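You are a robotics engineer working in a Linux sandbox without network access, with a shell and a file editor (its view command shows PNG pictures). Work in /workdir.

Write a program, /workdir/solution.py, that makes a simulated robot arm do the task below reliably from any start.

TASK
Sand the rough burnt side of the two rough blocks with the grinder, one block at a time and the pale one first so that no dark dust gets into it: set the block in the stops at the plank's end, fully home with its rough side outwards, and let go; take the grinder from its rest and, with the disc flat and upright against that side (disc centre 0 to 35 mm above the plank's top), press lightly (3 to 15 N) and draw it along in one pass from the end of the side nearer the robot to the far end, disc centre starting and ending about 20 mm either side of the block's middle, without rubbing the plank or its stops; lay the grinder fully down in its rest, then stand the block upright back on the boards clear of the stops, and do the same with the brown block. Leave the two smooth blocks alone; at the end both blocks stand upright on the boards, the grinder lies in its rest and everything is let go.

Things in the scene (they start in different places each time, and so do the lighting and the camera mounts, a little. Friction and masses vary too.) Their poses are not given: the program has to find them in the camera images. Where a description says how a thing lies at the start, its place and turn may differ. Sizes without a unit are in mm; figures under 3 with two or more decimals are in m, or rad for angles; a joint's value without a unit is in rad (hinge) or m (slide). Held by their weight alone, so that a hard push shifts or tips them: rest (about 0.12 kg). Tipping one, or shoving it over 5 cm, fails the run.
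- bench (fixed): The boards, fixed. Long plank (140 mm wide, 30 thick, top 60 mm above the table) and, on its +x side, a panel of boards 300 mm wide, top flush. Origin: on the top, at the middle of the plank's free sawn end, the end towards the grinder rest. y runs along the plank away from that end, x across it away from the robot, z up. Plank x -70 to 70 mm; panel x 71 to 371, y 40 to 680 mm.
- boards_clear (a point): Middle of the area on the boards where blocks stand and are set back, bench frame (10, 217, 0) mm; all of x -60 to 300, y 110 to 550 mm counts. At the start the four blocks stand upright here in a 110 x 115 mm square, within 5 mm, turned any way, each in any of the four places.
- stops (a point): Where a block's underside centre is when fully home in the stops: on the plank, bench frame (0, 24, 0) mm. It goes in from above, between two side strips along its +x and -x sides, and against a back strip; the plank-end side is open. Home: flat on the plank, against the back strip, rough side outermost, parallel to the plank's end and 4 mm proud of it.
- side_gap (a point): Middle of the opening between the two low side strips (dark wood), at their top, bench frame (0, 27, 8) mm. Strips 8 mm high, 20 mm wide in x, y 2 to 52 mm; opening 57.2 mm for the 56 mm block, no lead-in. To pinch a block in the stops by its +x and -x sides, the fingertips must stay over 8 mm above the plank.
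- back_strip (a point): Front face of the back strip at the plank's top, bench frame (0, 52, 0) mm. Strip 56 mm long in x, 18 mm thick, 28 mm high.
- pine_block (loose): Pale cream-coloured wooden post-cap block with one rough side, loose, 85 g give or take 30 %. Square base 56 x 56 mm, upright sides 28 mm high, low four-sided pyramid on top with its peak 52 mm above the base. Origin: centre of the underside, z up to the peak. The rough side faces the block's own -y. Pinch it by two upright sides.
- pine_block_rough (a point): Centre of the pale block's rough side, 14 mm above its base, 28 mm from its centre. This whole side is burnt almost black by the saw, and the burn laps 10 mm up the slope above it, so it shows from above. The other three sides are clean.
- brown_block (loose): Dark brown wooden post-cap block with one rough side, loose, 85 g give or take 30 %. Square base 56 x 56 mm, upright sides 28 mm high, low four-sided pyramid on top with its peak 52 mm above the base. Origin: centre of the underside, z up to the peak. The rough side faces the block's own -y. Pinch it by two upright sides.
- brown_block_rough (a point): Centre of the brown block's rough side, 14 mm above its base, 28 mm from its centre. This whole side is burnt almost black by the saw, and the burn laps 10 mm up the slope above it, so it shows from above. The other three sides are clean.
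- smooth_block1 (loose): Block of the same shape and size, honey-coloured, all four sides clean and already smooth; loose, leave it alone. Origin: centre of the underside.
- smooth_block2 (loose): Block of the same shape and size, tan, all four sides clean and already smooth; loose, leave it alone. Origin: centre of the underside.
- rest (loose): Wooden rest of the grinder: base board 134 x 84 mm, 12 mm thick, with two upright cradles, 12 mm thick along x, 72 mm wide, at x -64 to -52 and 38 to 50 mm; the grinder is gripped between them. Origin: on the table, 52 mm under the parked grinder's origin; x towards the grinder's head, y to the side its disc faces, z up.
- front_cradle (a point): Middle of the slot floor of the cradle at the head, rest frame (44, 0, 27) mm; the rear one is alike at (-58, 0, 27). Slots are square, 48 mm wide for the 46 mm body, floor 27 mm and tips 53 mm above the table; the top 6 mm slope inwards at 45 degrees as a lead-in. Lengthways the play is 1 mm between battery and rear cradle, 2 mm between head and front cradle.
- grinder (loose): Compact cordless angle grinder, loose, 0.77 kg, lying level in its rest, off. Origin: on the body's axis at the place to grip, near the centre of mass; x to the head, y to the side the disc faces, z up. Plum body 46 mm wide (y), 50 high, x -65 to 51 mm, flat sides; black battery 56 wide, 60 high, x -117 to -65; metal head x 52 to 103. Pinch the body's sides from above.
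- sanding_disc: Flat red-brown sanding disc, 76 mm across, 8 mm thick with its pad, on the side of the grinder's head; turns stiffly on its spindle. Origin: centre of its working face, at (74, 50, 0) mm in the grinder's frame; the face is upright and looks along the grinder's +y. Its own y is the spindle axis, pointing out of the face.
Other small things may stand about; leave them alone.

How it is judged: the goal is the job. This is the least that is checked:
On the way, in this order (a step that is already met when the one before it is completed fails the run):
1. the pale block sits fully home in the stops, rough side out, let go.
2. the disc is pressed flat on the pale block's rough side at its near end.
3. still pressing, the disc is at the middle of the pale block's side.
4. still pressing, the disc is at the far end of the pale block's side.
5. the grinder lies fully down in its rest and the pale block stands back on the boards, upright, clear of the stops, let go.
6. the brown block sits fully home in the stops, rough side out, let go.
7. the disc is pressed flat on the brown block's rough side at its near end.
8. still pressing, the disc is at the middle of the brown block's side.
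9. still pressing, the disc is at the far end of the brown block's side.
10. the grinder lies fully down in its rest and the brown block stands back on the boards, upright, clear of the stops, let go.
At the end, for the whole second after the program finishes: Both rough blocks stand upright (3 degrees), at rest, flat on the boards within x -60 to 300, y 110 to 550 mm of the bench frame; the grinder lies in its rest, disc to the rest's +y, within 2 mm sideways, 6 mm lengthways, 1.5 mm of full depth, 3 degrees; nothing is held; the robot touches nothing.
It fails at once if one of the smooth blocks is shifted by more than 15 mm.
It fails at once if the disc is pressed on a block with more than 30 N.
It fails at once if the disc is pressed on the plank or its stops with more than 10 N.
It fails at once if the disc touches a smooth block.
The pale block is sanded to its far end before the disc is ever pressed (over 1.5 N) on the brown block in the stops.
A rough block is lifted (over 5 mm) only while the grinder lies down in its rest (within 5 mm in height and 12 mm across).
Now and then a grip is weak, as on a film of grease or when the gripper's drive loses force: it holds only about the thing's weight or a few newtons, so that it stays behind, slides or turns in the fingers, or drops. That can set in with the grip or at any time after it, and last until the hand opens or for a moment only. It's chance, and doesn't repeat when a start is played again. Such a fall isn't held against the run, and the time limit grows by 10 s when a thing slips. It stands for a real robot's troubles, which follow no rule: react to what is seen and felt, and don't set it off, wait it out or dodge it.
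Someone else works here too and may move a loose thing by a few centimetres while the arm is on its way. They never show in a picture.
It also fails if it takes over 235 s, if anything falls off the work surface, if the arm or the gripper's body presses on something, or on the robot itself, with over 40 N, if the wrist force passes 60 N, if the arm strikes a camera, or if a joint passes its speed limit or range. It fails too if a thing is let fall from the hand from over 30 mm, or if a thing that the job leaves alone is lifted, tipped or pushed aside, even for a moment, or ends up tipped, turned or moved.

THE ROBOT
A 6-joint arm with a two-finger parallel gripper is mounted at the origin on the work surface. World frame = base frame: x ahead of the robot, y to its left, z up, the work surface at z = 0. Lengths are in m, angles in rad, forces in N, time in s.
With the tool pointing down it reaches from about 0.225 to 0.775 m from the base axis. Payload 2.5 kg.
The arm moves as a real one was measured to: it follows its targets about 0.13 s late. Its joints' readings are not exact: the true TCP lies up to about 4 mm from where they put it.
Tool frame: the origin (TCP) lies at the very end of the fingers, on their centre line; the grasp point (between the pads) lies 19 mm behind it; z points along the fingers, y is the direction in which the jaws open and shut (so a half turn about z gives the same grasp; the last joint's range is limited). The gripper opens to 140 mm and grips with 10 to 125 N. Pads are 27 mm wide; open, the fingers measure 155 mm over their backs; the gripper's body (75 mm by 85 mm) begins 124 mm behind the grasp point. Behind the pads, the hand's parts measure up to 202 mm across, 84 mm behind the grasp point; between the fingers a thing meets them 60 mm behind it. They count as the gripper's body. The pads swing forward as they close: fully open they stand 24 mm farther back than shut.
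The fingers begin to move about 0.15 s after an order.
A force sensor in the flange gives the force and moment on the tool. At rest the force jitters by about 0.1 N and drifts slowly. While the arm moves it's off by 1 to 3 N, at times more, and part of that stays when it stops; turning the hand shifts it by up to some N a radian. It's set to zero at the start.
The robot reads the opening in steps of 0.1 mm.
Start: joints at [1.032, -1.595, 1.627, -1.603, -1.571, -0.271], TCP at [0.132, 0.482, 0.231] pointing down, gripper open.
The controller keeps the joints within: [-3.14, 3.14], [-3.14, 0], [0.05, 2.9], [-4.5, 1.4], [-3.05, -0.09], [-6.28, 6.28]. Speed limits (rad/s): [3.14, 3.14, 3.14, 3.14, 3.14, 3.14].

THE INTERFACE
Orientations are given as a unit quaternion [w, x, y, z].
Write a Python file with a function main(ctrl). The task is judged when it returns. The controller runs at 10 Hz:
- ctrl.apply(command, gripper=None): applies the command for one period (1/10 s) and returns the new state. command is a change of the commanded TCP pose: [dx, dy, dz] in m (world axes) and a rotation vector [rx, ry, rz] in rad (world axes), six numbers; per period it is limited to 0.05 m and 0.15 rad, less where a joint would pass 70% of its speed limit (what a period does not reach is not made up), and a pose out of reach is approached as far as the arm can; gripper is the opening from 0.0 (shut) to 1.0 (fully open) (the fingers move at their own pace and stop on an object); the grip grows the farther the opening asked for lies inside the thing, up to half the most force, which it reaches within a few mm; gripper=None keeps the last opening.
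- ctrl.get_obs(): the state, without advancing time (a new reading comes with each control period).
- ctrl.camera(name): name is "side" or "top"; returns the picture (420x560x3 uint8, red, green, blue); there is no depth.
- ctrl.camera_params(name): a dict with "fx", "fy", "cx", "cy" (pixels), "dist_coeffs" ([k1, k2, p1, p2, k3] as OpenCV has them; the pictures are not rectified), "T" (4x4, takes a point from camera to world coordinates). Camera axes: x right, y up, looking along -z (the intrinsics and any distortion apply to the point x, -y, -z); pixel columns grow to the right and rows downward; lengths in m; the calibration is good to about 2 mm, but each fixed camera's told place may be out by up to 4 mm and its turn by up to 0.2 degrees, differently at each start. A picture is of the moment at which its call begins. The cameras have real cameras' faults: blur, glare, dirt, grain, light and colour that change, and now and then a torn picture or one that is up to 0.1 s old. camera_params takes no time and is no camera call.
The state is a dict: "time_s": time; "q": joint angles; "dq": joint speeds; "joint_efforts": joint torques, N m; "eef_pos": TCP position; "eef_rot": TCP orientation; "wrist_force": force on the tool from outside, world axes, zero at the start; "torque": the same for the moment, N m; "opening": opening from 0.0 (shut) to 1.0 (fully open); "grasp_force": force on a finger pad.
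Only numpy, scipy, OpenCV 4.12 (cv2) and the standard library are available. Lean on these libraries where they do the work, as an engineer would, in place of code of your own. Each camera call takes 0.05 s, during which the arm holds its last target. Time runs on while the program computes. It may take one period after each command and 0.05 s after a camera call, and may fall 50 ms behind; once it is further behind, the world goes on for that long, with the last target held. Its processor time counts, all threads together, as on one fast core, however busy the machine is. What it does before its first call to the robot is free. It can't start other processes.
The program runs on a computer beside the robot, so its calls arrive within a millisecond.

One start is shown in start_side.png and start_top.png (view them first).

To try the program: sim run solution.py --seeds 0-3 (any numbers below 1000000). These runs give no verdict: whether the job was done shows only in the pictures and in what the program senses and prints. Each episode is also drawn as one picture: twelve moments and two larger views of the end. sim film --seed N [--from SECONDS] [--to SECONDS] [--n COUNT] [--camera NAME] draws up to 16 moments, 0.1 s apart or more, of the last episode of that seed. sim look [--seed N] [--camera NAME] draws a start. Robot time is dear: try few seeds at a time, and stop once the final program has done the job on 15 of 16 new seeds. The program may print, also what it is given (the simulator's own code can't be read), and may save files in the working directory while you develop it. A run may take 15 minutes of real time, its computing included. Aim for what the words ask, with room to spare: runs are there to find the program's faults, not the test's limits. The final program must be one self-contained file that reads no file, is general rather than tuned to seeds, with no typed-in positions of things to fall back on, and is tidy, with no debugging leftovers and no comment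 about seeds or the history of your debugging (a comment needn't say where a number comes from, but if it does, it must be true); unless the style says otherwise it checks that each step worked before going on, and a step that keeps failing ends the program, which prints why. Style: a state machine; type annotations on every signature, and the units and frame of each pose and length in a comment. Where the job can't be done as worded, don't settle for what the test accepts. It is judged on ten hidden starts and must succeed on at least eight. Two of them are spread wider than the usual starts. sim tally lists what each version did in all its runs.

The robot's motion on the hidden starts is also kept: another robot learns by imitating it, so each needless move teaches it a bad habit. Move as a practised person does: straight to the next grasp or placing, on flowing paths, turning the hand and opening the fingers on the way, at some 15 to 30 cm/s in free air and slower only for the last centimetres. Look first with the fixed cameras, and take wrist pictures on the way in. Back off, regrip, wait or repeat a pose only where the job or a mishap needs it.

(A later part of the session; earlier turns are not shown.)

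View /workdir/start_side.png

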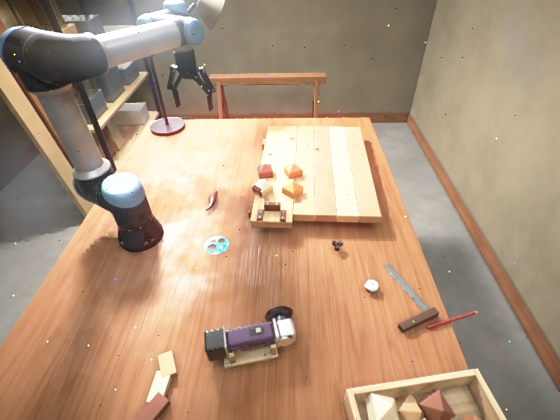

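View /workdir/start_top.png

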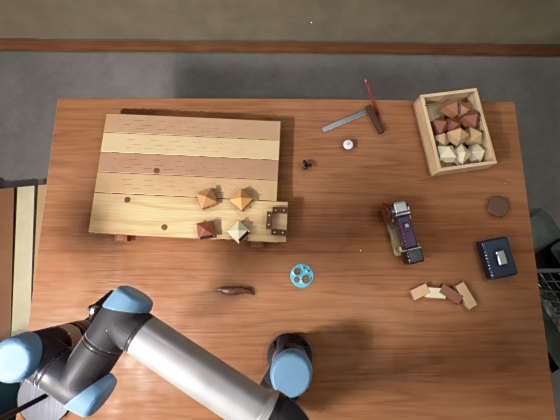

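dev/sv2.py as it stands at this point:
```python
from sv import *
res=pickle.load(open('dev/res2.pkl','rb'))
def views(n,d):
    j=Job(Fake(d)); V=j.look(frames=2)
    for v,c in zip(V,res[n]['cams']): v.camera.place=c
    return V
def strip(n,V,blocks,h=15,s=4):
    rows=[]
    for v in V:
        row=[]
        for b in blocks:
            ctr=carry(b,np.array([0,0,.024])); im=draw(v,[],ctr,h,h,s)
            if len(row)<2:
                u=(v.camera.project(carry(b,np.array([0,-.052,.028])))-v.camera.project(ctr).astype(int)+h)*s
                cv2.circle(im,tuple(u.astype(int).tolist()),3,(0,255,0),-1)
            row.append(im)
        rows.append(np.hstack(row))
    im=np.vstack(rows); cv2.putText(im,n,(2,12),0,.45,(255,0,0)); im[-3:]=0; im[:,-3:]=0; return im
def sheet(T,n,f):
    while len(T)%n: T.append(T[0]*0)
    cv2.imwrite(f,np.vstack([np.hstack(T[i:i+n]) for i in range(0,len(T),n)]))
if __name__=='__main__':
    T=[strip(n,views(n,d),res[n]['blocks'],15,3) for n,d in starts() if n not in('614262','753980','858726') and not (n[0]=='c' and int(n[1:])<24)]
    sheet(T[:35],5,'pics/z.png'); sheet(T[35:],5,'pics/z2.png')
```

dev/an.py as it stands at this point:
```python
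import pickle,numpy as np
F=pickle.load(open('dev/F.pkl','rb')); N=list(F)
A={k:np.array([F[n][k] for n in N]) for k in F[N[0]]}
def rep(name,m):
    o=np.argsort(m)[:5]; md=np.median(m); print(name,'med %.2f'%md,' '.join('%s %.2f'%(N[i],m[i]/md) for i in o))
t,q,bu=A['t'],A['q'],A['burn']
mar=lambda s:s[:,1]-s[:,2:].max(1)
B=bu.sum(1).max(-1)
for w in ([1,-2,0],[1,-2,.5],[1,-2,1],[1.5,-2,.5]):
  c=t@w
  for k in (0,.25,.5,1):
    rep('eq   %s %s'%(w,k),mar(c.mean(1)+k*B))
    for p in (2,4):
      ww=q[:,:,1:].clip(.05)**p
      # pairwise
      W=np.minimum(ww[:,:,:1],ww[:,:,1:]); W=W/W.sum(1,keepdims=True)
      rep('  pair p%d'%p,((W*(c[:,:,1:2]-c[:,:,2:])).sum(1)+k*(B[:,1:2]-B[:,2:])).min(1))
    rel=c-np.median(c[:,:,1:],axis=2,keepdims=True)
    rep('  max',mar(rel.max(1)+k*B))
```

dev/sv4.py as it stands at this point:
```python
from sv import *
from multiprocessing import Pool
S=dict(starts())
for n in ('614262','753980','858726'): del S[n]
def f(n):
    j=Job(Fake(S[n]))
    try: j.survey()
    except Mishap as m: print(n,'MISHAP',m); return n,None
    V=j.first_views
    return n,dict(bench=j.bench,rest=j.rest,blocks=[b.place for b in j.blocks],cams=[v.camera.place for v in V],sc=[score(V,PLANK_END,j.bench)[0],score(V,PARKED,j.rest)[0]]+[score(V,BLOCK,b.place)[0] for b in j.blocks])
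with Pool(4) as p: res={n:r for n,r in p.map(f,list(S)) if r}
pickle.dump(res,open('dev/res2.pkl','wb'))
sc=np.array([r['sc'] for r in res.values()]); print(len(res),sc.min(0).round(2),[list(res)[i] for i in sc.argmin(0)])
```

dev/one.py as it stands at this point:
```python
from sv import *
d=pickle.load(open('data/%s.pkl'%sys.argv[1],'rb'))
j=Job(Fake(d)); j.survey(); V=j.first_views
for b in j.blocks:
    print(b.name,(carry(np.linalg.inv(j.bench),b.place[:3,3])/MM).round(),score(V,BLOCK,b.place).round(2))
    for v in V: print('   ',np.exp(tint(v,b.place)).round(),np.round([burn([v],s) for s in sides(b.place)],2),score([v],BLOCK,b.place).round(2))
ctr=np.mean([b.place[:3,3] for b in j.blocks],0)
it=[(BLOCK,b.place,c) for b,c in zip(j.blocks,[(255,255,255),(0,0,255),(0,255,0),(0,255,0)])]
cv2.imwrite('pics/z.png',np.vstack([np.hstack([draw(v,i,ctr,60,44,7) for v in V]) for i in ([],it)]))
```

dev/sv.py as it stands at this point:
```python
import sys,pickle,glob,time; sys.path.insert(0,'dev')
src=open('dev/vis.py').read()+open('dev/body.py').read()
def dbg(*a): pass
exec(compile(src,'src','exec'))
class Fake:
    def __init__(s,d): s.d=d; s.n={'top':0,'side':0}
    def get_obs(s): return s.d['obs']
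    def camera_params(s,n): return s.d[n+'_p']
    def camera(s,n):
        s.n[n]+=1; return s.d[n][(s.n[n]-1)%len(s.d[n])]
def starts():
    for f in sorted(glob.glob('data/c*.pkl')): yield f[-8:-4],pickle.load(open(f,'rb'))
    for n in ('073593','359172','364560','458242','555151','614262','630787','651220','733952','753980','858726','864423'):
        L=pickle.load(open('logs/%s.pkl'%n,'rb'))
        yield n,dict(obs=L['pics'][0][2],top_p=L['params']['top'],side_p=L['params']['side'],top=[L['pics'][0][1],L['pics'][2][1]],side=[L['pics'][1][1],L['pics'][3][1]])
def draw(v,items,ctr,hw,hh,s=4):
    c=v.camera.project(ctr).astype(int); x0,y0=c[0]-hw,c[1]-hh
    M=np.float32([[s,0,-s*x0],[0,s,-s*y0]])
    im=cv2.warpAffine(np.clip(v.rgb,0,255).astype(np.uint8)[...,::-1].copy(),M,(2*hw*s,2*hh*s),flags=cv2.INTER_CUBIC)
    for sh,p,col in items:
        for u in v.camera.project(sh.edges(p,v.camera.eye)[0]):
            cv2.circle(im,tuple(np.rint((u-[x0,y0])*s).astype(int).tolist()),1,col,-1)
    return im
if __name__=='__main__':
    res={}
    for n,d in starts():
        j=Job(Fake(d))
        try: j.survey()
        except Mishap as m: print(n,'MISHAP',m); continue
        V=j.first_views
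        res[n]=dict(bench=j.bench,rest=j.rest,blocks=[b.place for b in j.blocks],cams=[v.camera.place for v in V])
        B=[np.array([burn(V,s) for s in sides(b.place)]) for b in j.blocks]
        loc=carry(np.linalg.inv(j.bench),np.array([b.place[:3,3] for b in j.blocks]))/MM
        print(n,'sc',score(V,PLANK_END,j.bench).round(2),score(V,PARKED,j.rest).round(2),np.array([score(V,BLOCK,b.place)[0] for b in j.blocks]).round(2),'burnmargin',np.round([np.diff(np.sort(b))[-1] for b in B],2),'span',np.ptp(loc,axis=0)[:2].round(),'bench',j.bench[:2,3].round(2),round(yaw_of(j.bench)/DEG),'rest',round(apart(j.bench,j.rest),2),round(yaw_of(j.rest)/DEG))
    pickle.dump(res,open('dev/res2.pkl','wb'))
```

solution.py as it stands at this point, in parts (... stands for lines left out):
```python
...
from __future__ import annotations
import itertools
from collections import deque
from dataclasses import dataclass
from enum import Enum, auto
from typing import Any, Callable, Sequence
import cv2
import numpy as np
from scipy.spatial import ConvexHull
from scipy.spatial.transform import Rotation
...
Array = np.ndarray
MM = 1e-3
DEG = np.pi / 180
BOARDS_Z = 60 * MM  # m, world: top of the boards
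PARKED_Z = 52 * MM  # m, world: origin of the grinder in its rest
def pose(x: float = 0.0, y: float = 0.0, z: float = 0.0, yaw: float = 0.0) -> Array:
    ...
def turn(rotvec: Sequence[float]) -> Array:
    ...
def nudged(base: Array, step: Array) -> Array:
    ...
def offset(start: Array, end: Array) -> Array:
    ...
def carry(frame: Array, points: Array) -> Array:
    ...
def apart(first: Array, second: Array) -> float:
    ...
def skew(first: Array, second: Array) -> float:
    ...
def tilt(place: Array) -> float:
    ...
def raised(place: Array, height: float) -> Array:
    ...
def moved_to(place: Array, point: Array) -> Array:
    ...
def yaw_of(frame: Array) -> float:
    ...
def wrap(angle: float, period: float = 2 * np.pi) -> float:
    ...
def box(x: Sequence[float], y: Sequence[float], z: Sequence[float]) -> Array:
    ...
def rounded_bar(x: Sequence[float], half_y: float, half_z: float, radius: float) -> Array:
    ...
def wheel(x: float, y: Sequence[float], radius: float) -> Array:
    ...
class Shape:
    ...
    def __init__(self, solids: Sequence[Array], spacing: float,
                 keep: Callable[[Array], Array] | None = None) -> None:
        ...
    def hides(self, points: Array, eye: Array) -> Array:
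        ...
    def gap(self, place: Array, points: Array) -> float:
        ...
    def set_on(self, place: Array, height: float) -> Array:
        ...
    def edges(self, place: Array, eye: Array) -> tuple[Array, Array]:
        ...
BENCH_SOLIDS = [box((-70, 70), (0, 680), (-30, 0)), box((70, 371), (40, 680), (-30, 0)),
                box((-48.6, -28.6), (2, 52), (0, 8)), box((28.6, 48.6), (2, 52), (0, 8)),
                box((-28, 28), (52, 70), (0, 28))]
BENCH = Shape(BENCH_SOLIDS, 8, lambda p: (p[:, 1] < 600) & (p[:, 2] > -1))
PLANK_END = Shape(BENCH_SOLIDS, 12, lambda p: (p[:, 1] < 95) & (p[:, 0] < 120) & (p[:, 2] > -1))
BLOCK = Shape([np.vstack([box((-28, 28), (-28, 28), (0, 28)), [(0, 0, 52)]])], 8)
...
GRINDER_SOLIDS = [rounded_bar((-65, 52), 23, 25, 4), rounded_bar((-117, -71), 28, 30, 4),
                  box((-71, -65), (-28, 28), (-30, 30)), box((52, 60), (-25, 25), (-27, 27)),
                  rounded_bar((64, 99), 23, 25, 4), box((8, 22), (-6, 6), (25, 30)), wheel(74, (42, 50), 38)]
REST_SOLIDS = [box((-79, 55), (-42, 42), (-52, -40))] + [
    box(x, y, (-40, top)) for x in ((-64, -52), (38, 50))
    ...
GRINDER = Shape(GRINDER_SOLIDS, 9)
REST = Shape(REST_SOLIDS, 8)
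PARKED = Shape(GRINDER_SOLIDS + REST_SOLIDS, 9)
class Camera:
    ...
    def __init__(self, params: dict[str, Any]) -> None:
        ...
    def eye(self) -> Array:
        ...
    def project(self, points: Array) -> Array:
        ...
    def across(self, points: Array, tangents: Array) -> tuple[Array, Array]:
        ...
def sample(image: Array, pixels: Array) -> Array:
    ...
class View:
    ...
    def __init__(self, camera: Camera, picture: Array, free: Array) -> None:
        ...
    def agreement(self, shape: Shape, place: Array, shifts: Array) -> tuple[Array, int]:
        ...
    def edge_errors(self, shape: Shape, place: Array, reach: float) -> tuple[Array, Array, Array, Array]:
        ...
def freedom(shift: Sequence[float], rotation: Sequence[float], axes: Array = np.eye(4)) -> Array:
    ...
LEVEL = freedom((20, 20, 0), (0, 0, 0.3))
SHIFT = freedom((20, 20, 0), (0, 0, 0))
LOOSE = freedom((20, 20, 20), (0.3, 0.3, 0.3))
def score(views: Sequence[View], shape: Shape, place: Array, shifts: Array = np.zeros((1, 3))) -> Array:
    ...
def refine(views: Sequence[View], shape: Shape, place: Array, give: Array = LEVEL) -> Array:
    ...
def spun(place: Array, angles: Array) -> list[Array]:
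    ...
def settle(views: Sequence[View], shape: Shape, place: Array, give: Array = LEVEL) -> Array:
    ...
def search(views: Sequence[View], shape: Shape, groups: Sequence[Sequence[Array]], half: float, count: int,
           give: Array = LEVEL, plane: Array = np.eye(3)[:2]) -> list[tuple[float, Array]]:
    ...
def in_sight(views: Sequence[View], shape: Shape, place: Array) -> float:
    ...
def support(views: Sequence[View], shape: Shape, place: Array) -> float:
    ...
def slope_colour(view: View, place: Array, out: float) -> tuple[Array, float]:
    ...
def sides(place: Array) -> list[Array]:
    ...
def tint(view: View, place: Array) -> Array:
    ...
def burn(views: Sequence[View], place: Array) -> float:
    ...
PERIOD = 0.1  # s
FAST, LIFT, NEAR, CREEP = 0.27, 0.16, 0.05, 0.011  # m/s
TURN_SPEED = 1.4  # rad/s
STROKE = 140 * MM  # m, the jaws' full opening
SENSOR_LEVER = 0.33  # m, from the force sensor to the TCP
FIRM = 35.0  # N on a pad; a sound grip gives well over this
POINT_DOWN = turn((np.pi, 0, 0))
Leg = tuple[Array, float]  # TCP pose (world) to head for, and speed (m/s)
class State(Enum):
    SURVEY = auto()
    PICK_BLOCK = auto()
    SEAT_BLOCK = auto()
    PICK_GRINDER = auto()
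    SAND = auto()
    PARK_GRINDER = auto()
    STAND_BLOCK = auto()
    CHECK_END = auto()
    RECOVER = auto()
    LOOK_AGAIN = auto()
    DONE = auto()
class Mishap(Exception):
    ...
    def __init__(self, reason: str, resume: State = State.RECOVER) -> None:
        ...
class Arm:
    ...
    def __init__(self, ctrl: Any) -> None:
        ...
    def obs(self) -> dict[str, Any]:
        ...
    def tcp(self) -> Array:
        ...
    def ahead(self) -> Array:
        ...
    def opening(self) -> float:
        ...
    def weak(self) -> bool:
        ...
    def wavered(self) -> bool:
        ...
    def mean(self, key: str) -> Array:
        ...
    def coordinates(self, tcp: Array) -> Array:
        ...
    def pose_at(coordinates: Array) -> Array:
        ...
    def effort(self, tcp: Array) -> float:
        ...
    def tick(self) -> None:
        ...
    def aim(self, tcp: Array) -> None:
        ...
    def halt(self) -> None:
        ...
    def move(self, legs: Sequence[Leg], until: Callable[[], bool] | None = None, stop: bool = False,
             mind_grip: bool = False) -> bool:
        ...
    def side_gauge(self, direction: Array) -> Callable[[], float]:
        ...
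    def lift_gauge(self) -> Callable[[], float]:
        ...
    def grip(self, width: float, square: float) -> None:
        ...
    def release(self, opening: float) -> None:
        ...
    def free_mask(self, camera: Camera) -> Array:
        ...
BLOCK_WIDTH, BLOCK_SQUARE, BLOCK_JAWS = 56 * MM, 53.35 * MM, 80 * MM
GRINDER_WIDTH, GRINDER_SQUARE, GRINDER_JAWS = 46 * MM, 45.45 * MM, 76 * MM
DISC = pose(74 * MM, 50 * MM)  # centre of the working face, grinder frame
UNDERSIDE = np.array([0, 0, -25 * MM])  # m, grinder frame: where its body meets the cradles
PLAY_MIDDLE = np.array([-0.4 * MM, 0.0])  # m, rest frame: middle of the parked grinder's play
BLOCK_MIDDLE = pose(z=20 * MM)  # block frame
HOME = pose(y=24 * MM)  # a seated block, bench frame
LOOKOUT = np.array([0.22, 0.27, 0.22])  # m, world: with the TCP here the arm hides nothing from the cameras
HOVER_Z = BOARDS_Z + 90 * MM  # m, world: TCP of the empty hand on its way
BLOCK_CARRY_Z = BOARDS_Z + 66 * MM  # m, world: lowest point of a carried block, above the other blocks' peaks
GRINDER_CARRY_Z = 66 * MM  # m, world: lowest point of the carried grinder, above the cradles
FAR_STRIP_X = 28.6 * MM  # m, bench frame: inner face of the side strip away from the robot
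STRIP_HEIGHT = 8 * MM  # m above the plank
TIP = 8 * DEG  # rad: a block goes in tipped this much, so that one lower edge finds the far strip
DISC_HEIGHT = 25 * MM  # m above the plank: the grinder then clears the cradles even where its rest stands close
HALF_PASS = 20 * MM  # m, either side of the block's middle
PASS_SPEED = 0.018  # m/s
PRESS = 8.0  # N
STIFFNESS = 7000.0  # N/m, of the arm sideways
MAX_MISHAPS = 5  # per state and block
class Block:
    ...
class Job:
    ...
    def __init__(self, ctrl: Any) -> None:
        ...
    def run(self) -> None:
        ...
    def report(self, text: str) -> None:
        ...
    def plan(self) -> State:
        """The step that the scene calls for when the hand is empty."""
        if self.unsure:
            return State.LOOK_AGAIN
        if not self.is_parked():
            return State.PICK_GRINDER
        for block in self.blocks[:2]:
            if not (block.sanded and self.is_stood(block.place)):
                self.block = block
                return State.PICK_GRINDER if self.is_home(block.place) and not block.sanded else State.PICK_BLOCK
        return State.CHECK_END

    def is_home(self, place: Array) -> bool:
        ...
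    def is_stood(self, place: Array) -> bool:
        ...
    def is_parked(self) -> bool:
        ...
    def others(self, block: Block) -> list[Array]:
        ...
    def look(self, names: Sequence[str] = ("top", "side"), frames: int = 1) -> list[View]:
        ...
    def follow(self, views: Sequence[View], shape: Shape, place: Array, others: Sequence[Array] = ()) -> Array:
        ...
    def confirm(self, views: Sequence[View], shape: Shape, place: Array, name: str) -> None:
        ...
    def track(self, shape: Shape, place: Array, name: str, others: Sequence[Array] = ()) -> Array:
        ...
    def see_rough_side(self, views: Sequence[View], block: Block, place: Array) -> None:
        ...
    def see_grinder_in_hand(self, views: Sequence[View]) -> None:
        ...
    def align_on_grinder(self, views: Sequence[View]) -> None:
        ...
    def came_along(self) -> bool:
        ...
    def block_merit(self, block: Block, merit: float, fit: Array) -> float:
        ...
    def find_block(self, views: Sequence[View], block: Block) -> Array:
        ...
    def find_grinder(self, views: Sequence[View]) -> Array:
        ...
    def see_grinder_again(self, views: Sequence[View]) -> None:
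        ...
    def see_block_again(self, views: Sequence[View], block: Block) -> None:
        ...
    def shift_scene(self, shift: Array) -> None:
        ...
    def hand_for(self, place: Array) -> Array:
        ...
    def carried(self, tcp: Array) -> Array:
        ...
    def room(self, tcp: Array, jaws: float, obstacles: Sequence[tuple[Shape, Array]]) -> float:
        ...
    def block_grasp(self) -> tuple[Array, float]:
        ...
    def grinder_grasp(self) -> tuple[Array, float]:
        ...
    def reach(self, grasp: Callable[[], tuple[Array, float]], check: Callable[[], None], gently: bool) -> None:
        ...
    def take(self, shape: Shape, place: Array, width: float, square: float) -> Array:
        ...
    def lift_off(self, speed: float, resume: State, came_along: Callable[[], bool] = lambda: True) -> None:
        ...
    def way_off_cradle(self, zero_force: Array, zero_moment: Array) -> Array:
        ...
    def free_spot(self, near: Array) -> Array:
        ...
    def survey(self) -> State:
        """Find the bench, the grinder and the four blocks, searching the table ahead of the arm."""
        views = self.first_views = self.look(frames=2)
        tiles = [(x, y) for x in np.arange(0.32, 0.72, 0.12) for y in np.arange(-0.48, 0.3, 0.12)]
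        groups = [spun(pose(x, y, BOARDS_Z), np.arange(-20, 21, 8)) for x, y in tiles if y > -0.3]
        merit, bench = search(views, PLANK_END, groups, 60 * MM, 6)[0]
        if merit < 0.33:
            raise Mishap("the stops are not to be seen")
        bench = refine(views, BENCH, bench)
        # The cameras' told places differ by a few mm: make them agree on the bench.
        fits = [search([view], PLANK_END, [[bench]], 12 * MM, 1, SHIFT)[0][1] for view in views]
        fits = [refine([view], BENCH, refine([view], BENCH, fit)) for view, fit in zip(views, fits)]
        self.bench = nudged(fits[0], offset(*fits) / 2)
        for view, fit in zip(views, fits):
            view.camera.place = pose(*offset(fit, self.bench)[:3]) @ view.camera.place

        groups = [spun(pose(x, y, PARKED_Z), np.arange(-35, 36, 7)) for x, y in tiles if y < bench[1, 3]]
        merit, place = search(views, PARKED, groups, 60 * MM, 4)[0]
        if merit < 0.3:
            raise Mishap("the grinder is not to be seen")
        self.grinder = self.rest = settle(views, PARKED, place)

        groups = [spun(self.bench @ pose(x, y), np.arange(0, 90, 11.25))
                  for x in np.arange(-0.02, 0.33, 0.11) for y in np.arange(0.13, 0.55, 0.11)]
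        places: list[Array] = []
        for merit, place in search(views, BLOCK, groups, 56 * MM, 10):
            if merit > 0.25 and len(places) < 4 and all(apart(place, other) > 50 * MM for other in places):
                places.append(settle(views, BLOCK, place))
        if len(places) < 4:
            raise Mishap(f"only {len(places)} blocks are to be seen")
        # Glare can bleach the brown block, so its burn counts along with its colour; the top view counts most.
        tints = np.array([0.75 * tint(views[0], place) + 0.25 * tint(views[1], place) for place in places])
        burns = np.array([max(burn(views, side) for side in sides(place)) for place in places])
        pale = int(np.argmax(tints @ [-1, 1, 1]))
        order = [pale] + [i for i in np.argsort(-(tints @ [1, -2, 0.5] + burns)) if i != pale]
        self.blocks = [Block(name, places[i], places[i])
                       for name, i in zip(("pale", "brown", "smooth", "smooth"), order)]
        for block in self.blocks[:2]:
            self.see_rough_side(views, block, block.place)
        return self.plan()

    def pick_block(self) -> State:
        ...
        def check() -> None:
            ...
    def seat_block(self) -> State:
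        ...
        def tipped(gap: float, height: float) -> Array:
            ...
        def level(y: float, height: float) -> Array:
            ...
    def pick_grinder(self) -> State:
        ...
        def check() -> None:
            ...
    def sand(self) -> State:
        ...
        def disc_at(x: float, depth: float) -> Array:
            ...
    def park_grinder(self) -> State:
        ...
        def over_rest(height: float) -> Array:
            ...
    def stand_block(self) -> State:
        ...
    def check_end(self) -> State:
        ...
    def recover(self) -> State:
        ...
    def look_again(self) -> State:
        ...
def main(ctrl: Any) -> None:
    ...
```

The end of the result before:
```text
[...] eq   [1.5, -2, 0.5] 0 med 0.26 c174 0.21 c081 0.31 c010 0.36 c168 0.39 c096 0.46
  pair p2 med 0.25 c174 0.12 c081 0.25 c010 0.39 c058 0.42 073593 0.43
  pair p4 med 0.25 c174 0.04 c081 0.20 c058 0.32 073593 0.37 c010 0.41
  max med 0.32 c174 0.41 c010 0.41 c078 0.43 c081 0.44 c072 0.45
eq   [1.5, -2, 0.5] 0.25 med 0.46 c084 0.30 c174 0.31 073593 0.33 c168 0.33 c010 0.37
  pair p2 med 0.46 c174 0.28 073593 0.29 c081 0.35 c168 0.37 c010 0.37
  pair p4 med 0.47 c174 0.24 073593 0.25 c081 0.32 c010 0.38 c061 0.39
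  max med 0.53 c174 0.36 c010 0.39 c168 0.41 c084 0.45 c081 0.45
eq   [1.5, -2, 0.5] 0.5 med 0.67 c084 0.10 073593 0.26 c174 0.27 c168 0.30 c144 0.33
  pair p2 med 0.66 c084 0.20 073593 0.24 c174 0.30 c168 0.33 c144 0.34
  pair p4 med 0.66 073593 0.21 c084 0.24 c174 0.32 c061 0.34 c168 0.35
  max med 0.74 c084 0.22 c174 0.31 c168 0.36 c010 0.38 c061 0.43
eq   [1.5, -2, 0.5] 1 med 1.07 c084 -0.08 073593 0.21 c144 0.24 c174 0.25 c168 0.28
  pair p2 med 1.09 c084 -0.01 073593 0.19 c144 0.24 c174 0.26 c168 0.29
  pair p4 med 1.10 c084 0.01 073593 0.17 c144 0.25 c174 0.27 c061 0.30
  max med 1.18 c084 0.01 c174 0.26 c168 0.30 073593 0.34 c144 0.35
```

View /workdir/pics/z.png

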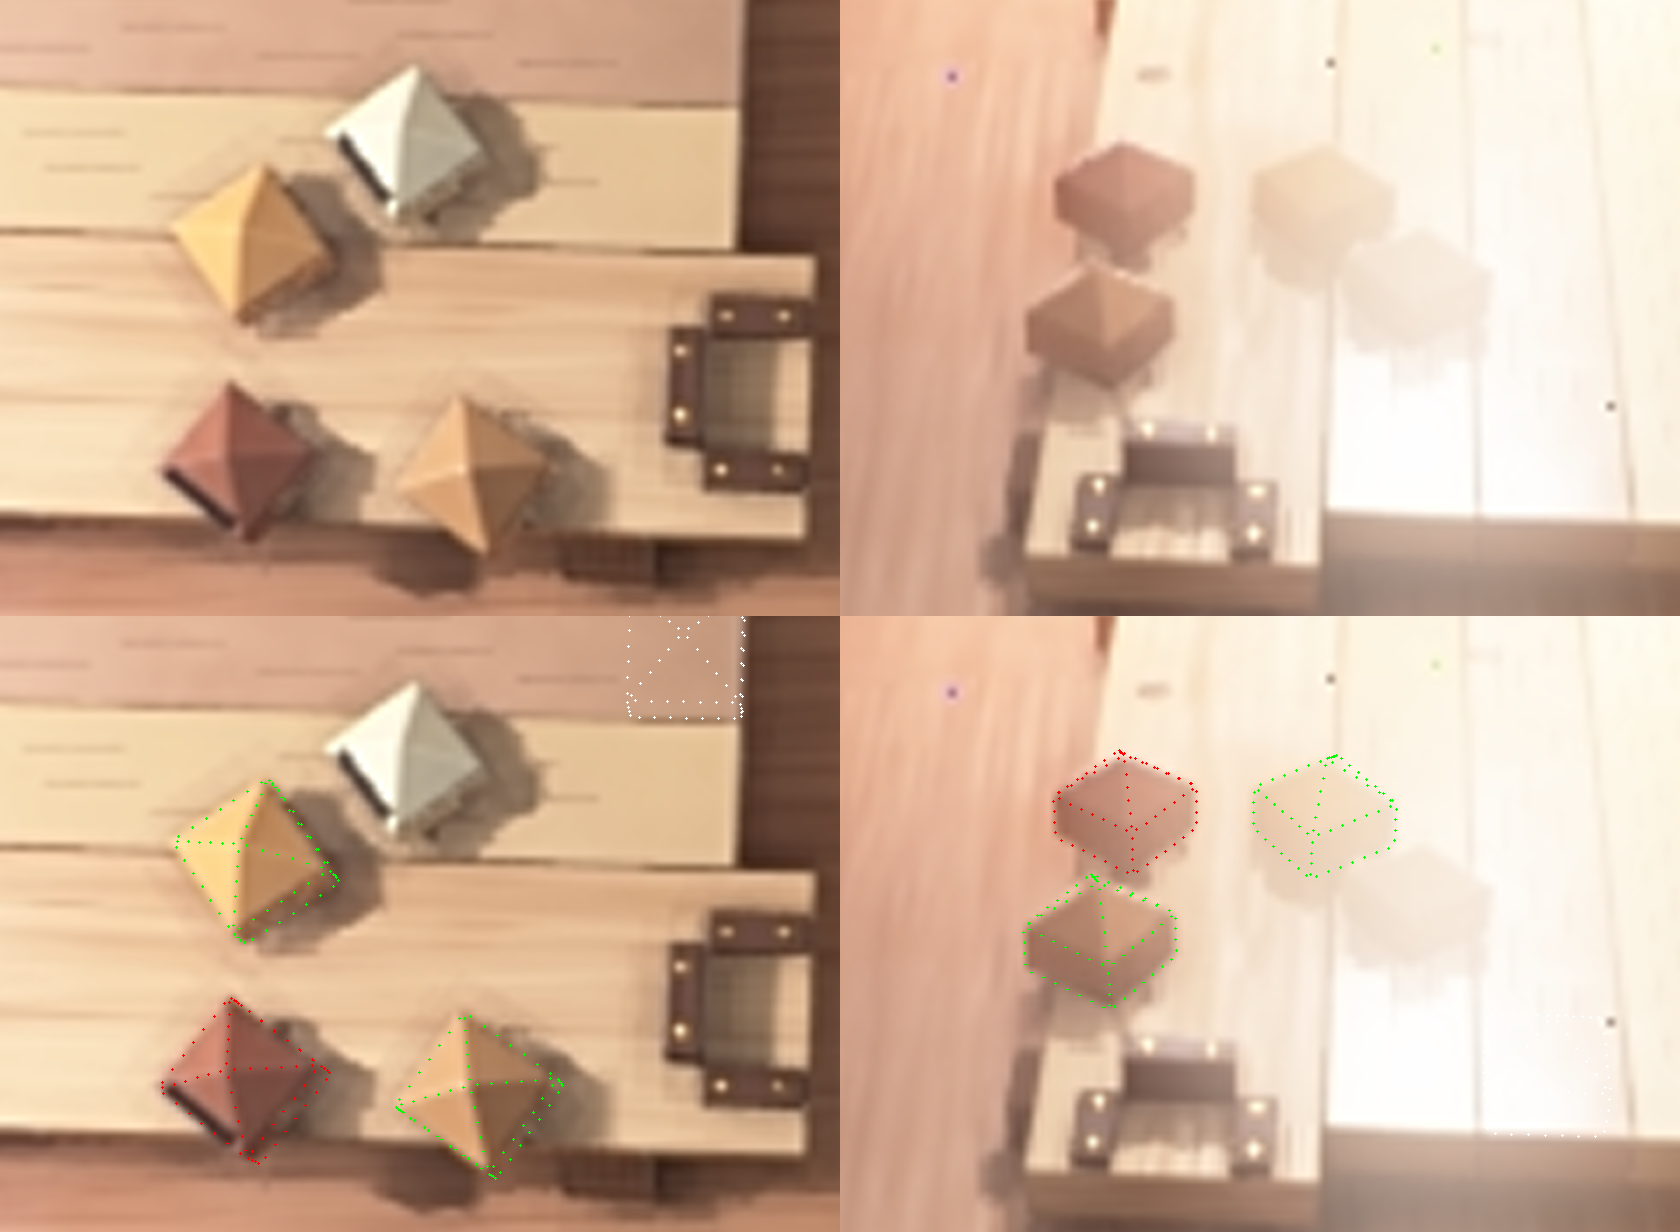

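```bash
cd /workdir && export OMP_NUM_THREADS=1 OPENBLAS_NUM_THREADS=1; cat > dev/sv5.py <<'E'
from sv2 import *
R={}
for n,d in starts():
    if n not in res: continue
    V=views(n,d); bench=res[n]['bench']
    groups = [spun(bench @ pose(x, y), np.arange(0, 90, 11.25)) for x in np.arange(-0.02, 0.33, 0.11) for y in np.arange(0.13, 0.55, 0.11)]
    rows=[]
    for m,p in search(V,BLOCK,groups,56*MM,20):
        loc=carry(np.linalg.inv(bench),p[:3,3])/MM
        dist=min(apart(p,b) for b in res[n]['blocks'][(n=='c169'):])/MM
        rows.append([loc[0],loc[1],dist,m,score(V[:1],BLOCK,p)[0],score(V[1:],BLOCK,p)[0],wrap(yaw_of(p)-yaw_of(bench),np.pi/2)/DEG])
    R[n]=np.array(rows)
pickle.dump(R,open('dev/R.pkl','wb'))
E
python3 dev/sv5.py; python3 - <<'E'
import pickle,numpy as np
np.set_printoptions(suppress=True,linewidth=150)
R=pickle.load(open('dev/R.pkl','rb')); print(R['c169'].round(2)); del R['c169']
T=np.vstack([r[r[:,2]<4] for r in R.values()]); print('true range',T[:,:2].min(0),T[:,:2].max(0),len(T)/4)
for lim in (0,105):
  for name,f in (('joint',lambda r:r[:,3]),('max',lambda r:np.maximum(r[:,4],r[:,5])),('mix',lambda r:(r[:,3]+np.maximum(r[:,4],r[:,5]))/2)):
    m=[]
    for n,r in R.items():
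        s=f(r); fa=s[(r[:,2]>50)&(r[:,1]>lim)]; m.append((round(s[r[:,2]<4].min()-fa.max(initial=0),2),round(fa.max(initial=0),2),n))
    print(lim,name,[(float(a),float(b),c) for a,b,c in sorted(m)[:4]])
E
```

```text
[[-43.38 274.82   0.35   0.5    0.49   0.51 -35.14]
 [-47.33 159.49   0.13   0.45   0.41   0.5  -33.71]
 [ 65.9  276.21   0.3    0.41   0.51   0.31  36.32]
 [178.53  67.72 237.05   0.29   0.34   0.22   0.98]
 [254.9   67.09 281.88   0.28   0.37   0.19   2.04]
 [117.02 204.06  88.47   0.28   0.4    0.17  35.47]
 [ 98.42  69.27 171.34   0.27   0.28   0.27   7.18]
 [-64.66 244.66  36.57   0.27   0.36   0.15   6.79]
 [-43.1  391.46 116.93   0.24   0.3    0.16   5.31]
 [-41.61 373.42  98.91   0.23   0.26   0.2    1.19]
 [-39.15 191.25  32.92   0.22   0.34   0.08   3.97]
 [-48.49 426.33 151.89   0.22   0.25   0.18  12.31]
 [129.09 235.8   74.94   0.21   0.31   0.1  -10.4 ]
 [-71.31 147.58  26.72   0.2    0.24   0.15   9.39]
 [ 50.02 249.05  31.75   0.2    0.21   0.19 -10.38]
 [  0.52  84.85  88.55   0.19   0.11   0.28   0.31]
 [-67.72 129.96  35.78   0.19   0.18   0.21  10.18]
 [-51.   458.65 184.27   0.19   0.23   0.14  12.45]
 [-40.76 477.58 203.07   0.19   0.27   0.09   3.16]
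 [-41.52 458.28 183.77   0.18   0.28   0.07   0.92]]
true range [-52.04951736 111.56294811] [191.82012808 392.57450205] 194.0
0 joint [(0.04, 0.29, 'c096'), (0.07, 0.27, 'c134'), (0.07, 0.34, 'c142'), (0.09, 0.32, 'c080')]
0 max [(-0.03, 0.39, 'c096'), (0.01, 0.37, 'c184'), (0.01, 0.39, 'c156'), (0.04, 0.38, 'c080')]
0 mix [(0.0, 0.34, 'c096'), (0.06, 0.32, 'c156'), (0.07, 0.38, 'c142'), (0.07, 0.45, 'c129')]
105 joint [(0.1, 0.24, 'c096'), (0.1, 0.4, 'c129'), (0.11, 0.25, 'c156'), (0.11, 0.27, 'c065')]
105 max [(0.01, 0.39, 'c156'), (0.04, 0.51, 'c129'), (0.05, 0.31, 'c096'), (0.05, 0.5, 'c105')]
105 mix [(0.06, 0.32, 'c156'), (0.07, 0.27, 'c096'), (0.07, 0.45, 'c129'), (0.09, 0.34, 'c181')]
```

```bash
cd /workdir && export OMP_NUM_THREADS=1 OPENBLAS_NUM_THREADS=1; python3 - <<'E'
b=open('dev/body.py').read()
old=b[b.index("        groups = [spun(self.bench @ pose(x, y), np.arange(0, 90, 11.25))"):b.index("        for block in self.blocks[:2]:\n            self.see_rough_side(views, block, block.place)")]
b=b.replace(old,'''        groups = [spun(self.bench @ pose(x, y), np.arange(0, 90, 11.25))
                  for x in np.arange(-0.02, 0.33, 0.11) for y in np.arange(0.15, 0.55, 0.11)]
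        places: list[Array] = []
        for merit, place in search(views, BLOCK, groups, 56 * MM, 12):
            if merit > 0.22 and len(places) < 4 and all(apart(place, other) > 50 * MM for other in places):
                places.append(settle(views, BLOCK, place))
        if len(places) < 4:
            raise Mishap(f"only {len(places)} blocks are to be seen")
        self.blocks = [Block(name, places[i], places[i])
                       for name, i in zip(("pale", "brown", "smooth", "smooth"), sort_blocks(views, places))]
''')
open('dev/body.py','w').write(b)
v=open('dev/vis.py').read()
v+='''

def sort_blocks(views: Sequence[View], places: Sequence[Array]) -> list[int]:
    """Indices of four blocks' world poses in the order pale, brown, smooth, smooth."""
    tints = np.array([[tint(view, place) for place in places] for view in views])
    pale = int(np.argmax(tints.mean(axis=0) @ [-1, 1, 1]))
    darker = np.delete(np.arange(4), pale)
    # The brown block is redder than the smooth ones. Glare and dirt wash that out, so the clearer view counts.
    redness = tints[:, darker] @ [1, -2, 1]
    redness = (redness - np.median(redness, axis=1, keepdims=True)).max(axis=0)
    burns = np.array([max(burn(views, side) for side in sides(places[i])) for i in darker])
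    return [pale, *darker[np.argsort(-(redness + 0.1 * burns))]]
'''
open('dev/vis.py','w').write(v)
E
cat >> dev/an.py <<'E'
print()
c=t@[1,-2,1]; rel=c-np.median(c[:,:,1:],axis=2,keepdims=True); rep('final',mar(rel.max(1)+.1*B))
for w in ([-1,1,1],[-1,0,1],[-1,1,.5],[-.5,0,1],[-1,1,0]):
    c=t@w; s=c.mean(1); rep('pale eq %s'%w,s[:,0]-s[:,1:].max(1))
    s=(c-np.median(c,axis=2,keepdims=True)).max(1); rep('pale max',s[:,0]-s[:,1:].max(1))
b=bu.sum(1)[:,:2]; rep('side',(b[...,0]-b[...,1:].max(-1)).min(1)); m=np.sort((b[...,0]-b[...,1:].max(-1)).ravel()); print(m[:12].round(2))
E
python3 dev/an.py | tail -14; cp dev/res2.pkl dev/res_old.pkl; python3 dev/sv4.py; python3 - <<'E'
import pickle,numpy as np
a,b=[pickle.load(open('dev/%s.pkl'%f,'rb')) for f in ('res_old','res2')]
for n in a:
    d=[np.abs(x-y).max() for x,y in zip(a[n]['blocks'][:2],b[n]['blocks'][:2])]
    if max(d)>.04: print(n,np.round(d,3))
E
python3 dev/one.py c169 | grep -v '^ '; python3 dev/one.py c084
```

```text

final med 0.39 c010 0.34 c156 0.52 c061 0.59 c168 0.59 c174 0.60
pale eq [-1, 1, 1] med 0.62 c010 0.16 c184 0.46 c038 0.50 c081 0.50 c164 0.53
pale max med 0.71 c010 0.22 c184 0.38 c022 0.42 c038 0.49 c081 0.52
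pale eq [-1, 0, 1] med 0.36 c081 0.01 c174 0.28 c010 0.30 c072 0.30 c168 0.40
pale max med 0.45 c081 0.05 c072 0.29 c010 0.40 c044 0.47 c061 0.52
pale eq [-1, 1, 0.5] med 0.40 c010 0.18 c184 0.43 c038 0.50 c021 0.51 c081 0.53
pale max med 0.46 c010 0.24 c184 0.39 c038 0.45 c022 0.49 c021 0.56
pale eq [-0.5, 0, 1] med 0.41 c010 0.19 c081 0.38 c164 0.51 c044 0.53 c184 0.55
pale max med 0.50 c010 0.26 c081 0.43 c184 0.48 c072 0.53 c022 0.54
pale eq [-1, 1, 0] med 0.18 c010 0.26 c184 0.36 c021 0.36 c038 0.49 c065 0.49
pale max med 0.20 c010 0.28 c038 0.32 c021 0.38 c184 0.45 c144 0.48
side med 0.66 c084 0.12 c177 0.15 458242 0.15 c080 0.18 c144 0.18
[0.08 0.1  0.1  0.12 0.12 0.17 0.17 0.18 0.19 0.2  0.21 0.23]
194 [0.5  0.45 0.3  0.37 0.37 0.4 ] ['c043', 'c071', 'c169', 'c168', 'c065', 'c065']
c027 [0.056 0.001]
c080 [0.129 0.001]
c084 [1.000e-03 1.292e+00]
c131 [0.006 0.065]
c169 [1.601 0.   ]
pale [117. 204.   0.] [0.3]
brown [-44. 275.   0.] [0.51]
smooth [-47. 159.   0.] [0.46]
smooth [ 66. 276.   0.] [0.41]
pale [-44. 278.   0.] [0.49]
    [234. 226. 204.] [ 1.27 -0.01  0.03 -0.  ] [0.5]
    [229. 214. 186.] [0.9  0.02 0.   0.  ] [0.47]
brown [ 84. 189.   0.] [0.46]
    [190. 155. 135.] [ 0.12 -0.    0.02 -0.  ] [0.23]
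    [169. 110.  91.] [ 0.   -0.    0.02 -0.  ] [0.71]
smooth [ 67. 272.   0.] [0.5]
    [220. 182. 149.] [ 0.03  0.01  0.02 -0.01] [0.36]
    [211. 163. 121.] [ 0.05 -0.01  0.   -0.01] [0.65]
smooth [-47. 158.   0.] [0.52]
    [221. 176. 114.] [ 0.35  0.03 -0.01  0.04] [0.48]
    [212. 159. 107.] [ 0.06  0.   -0.    0.01] [0.56]
```

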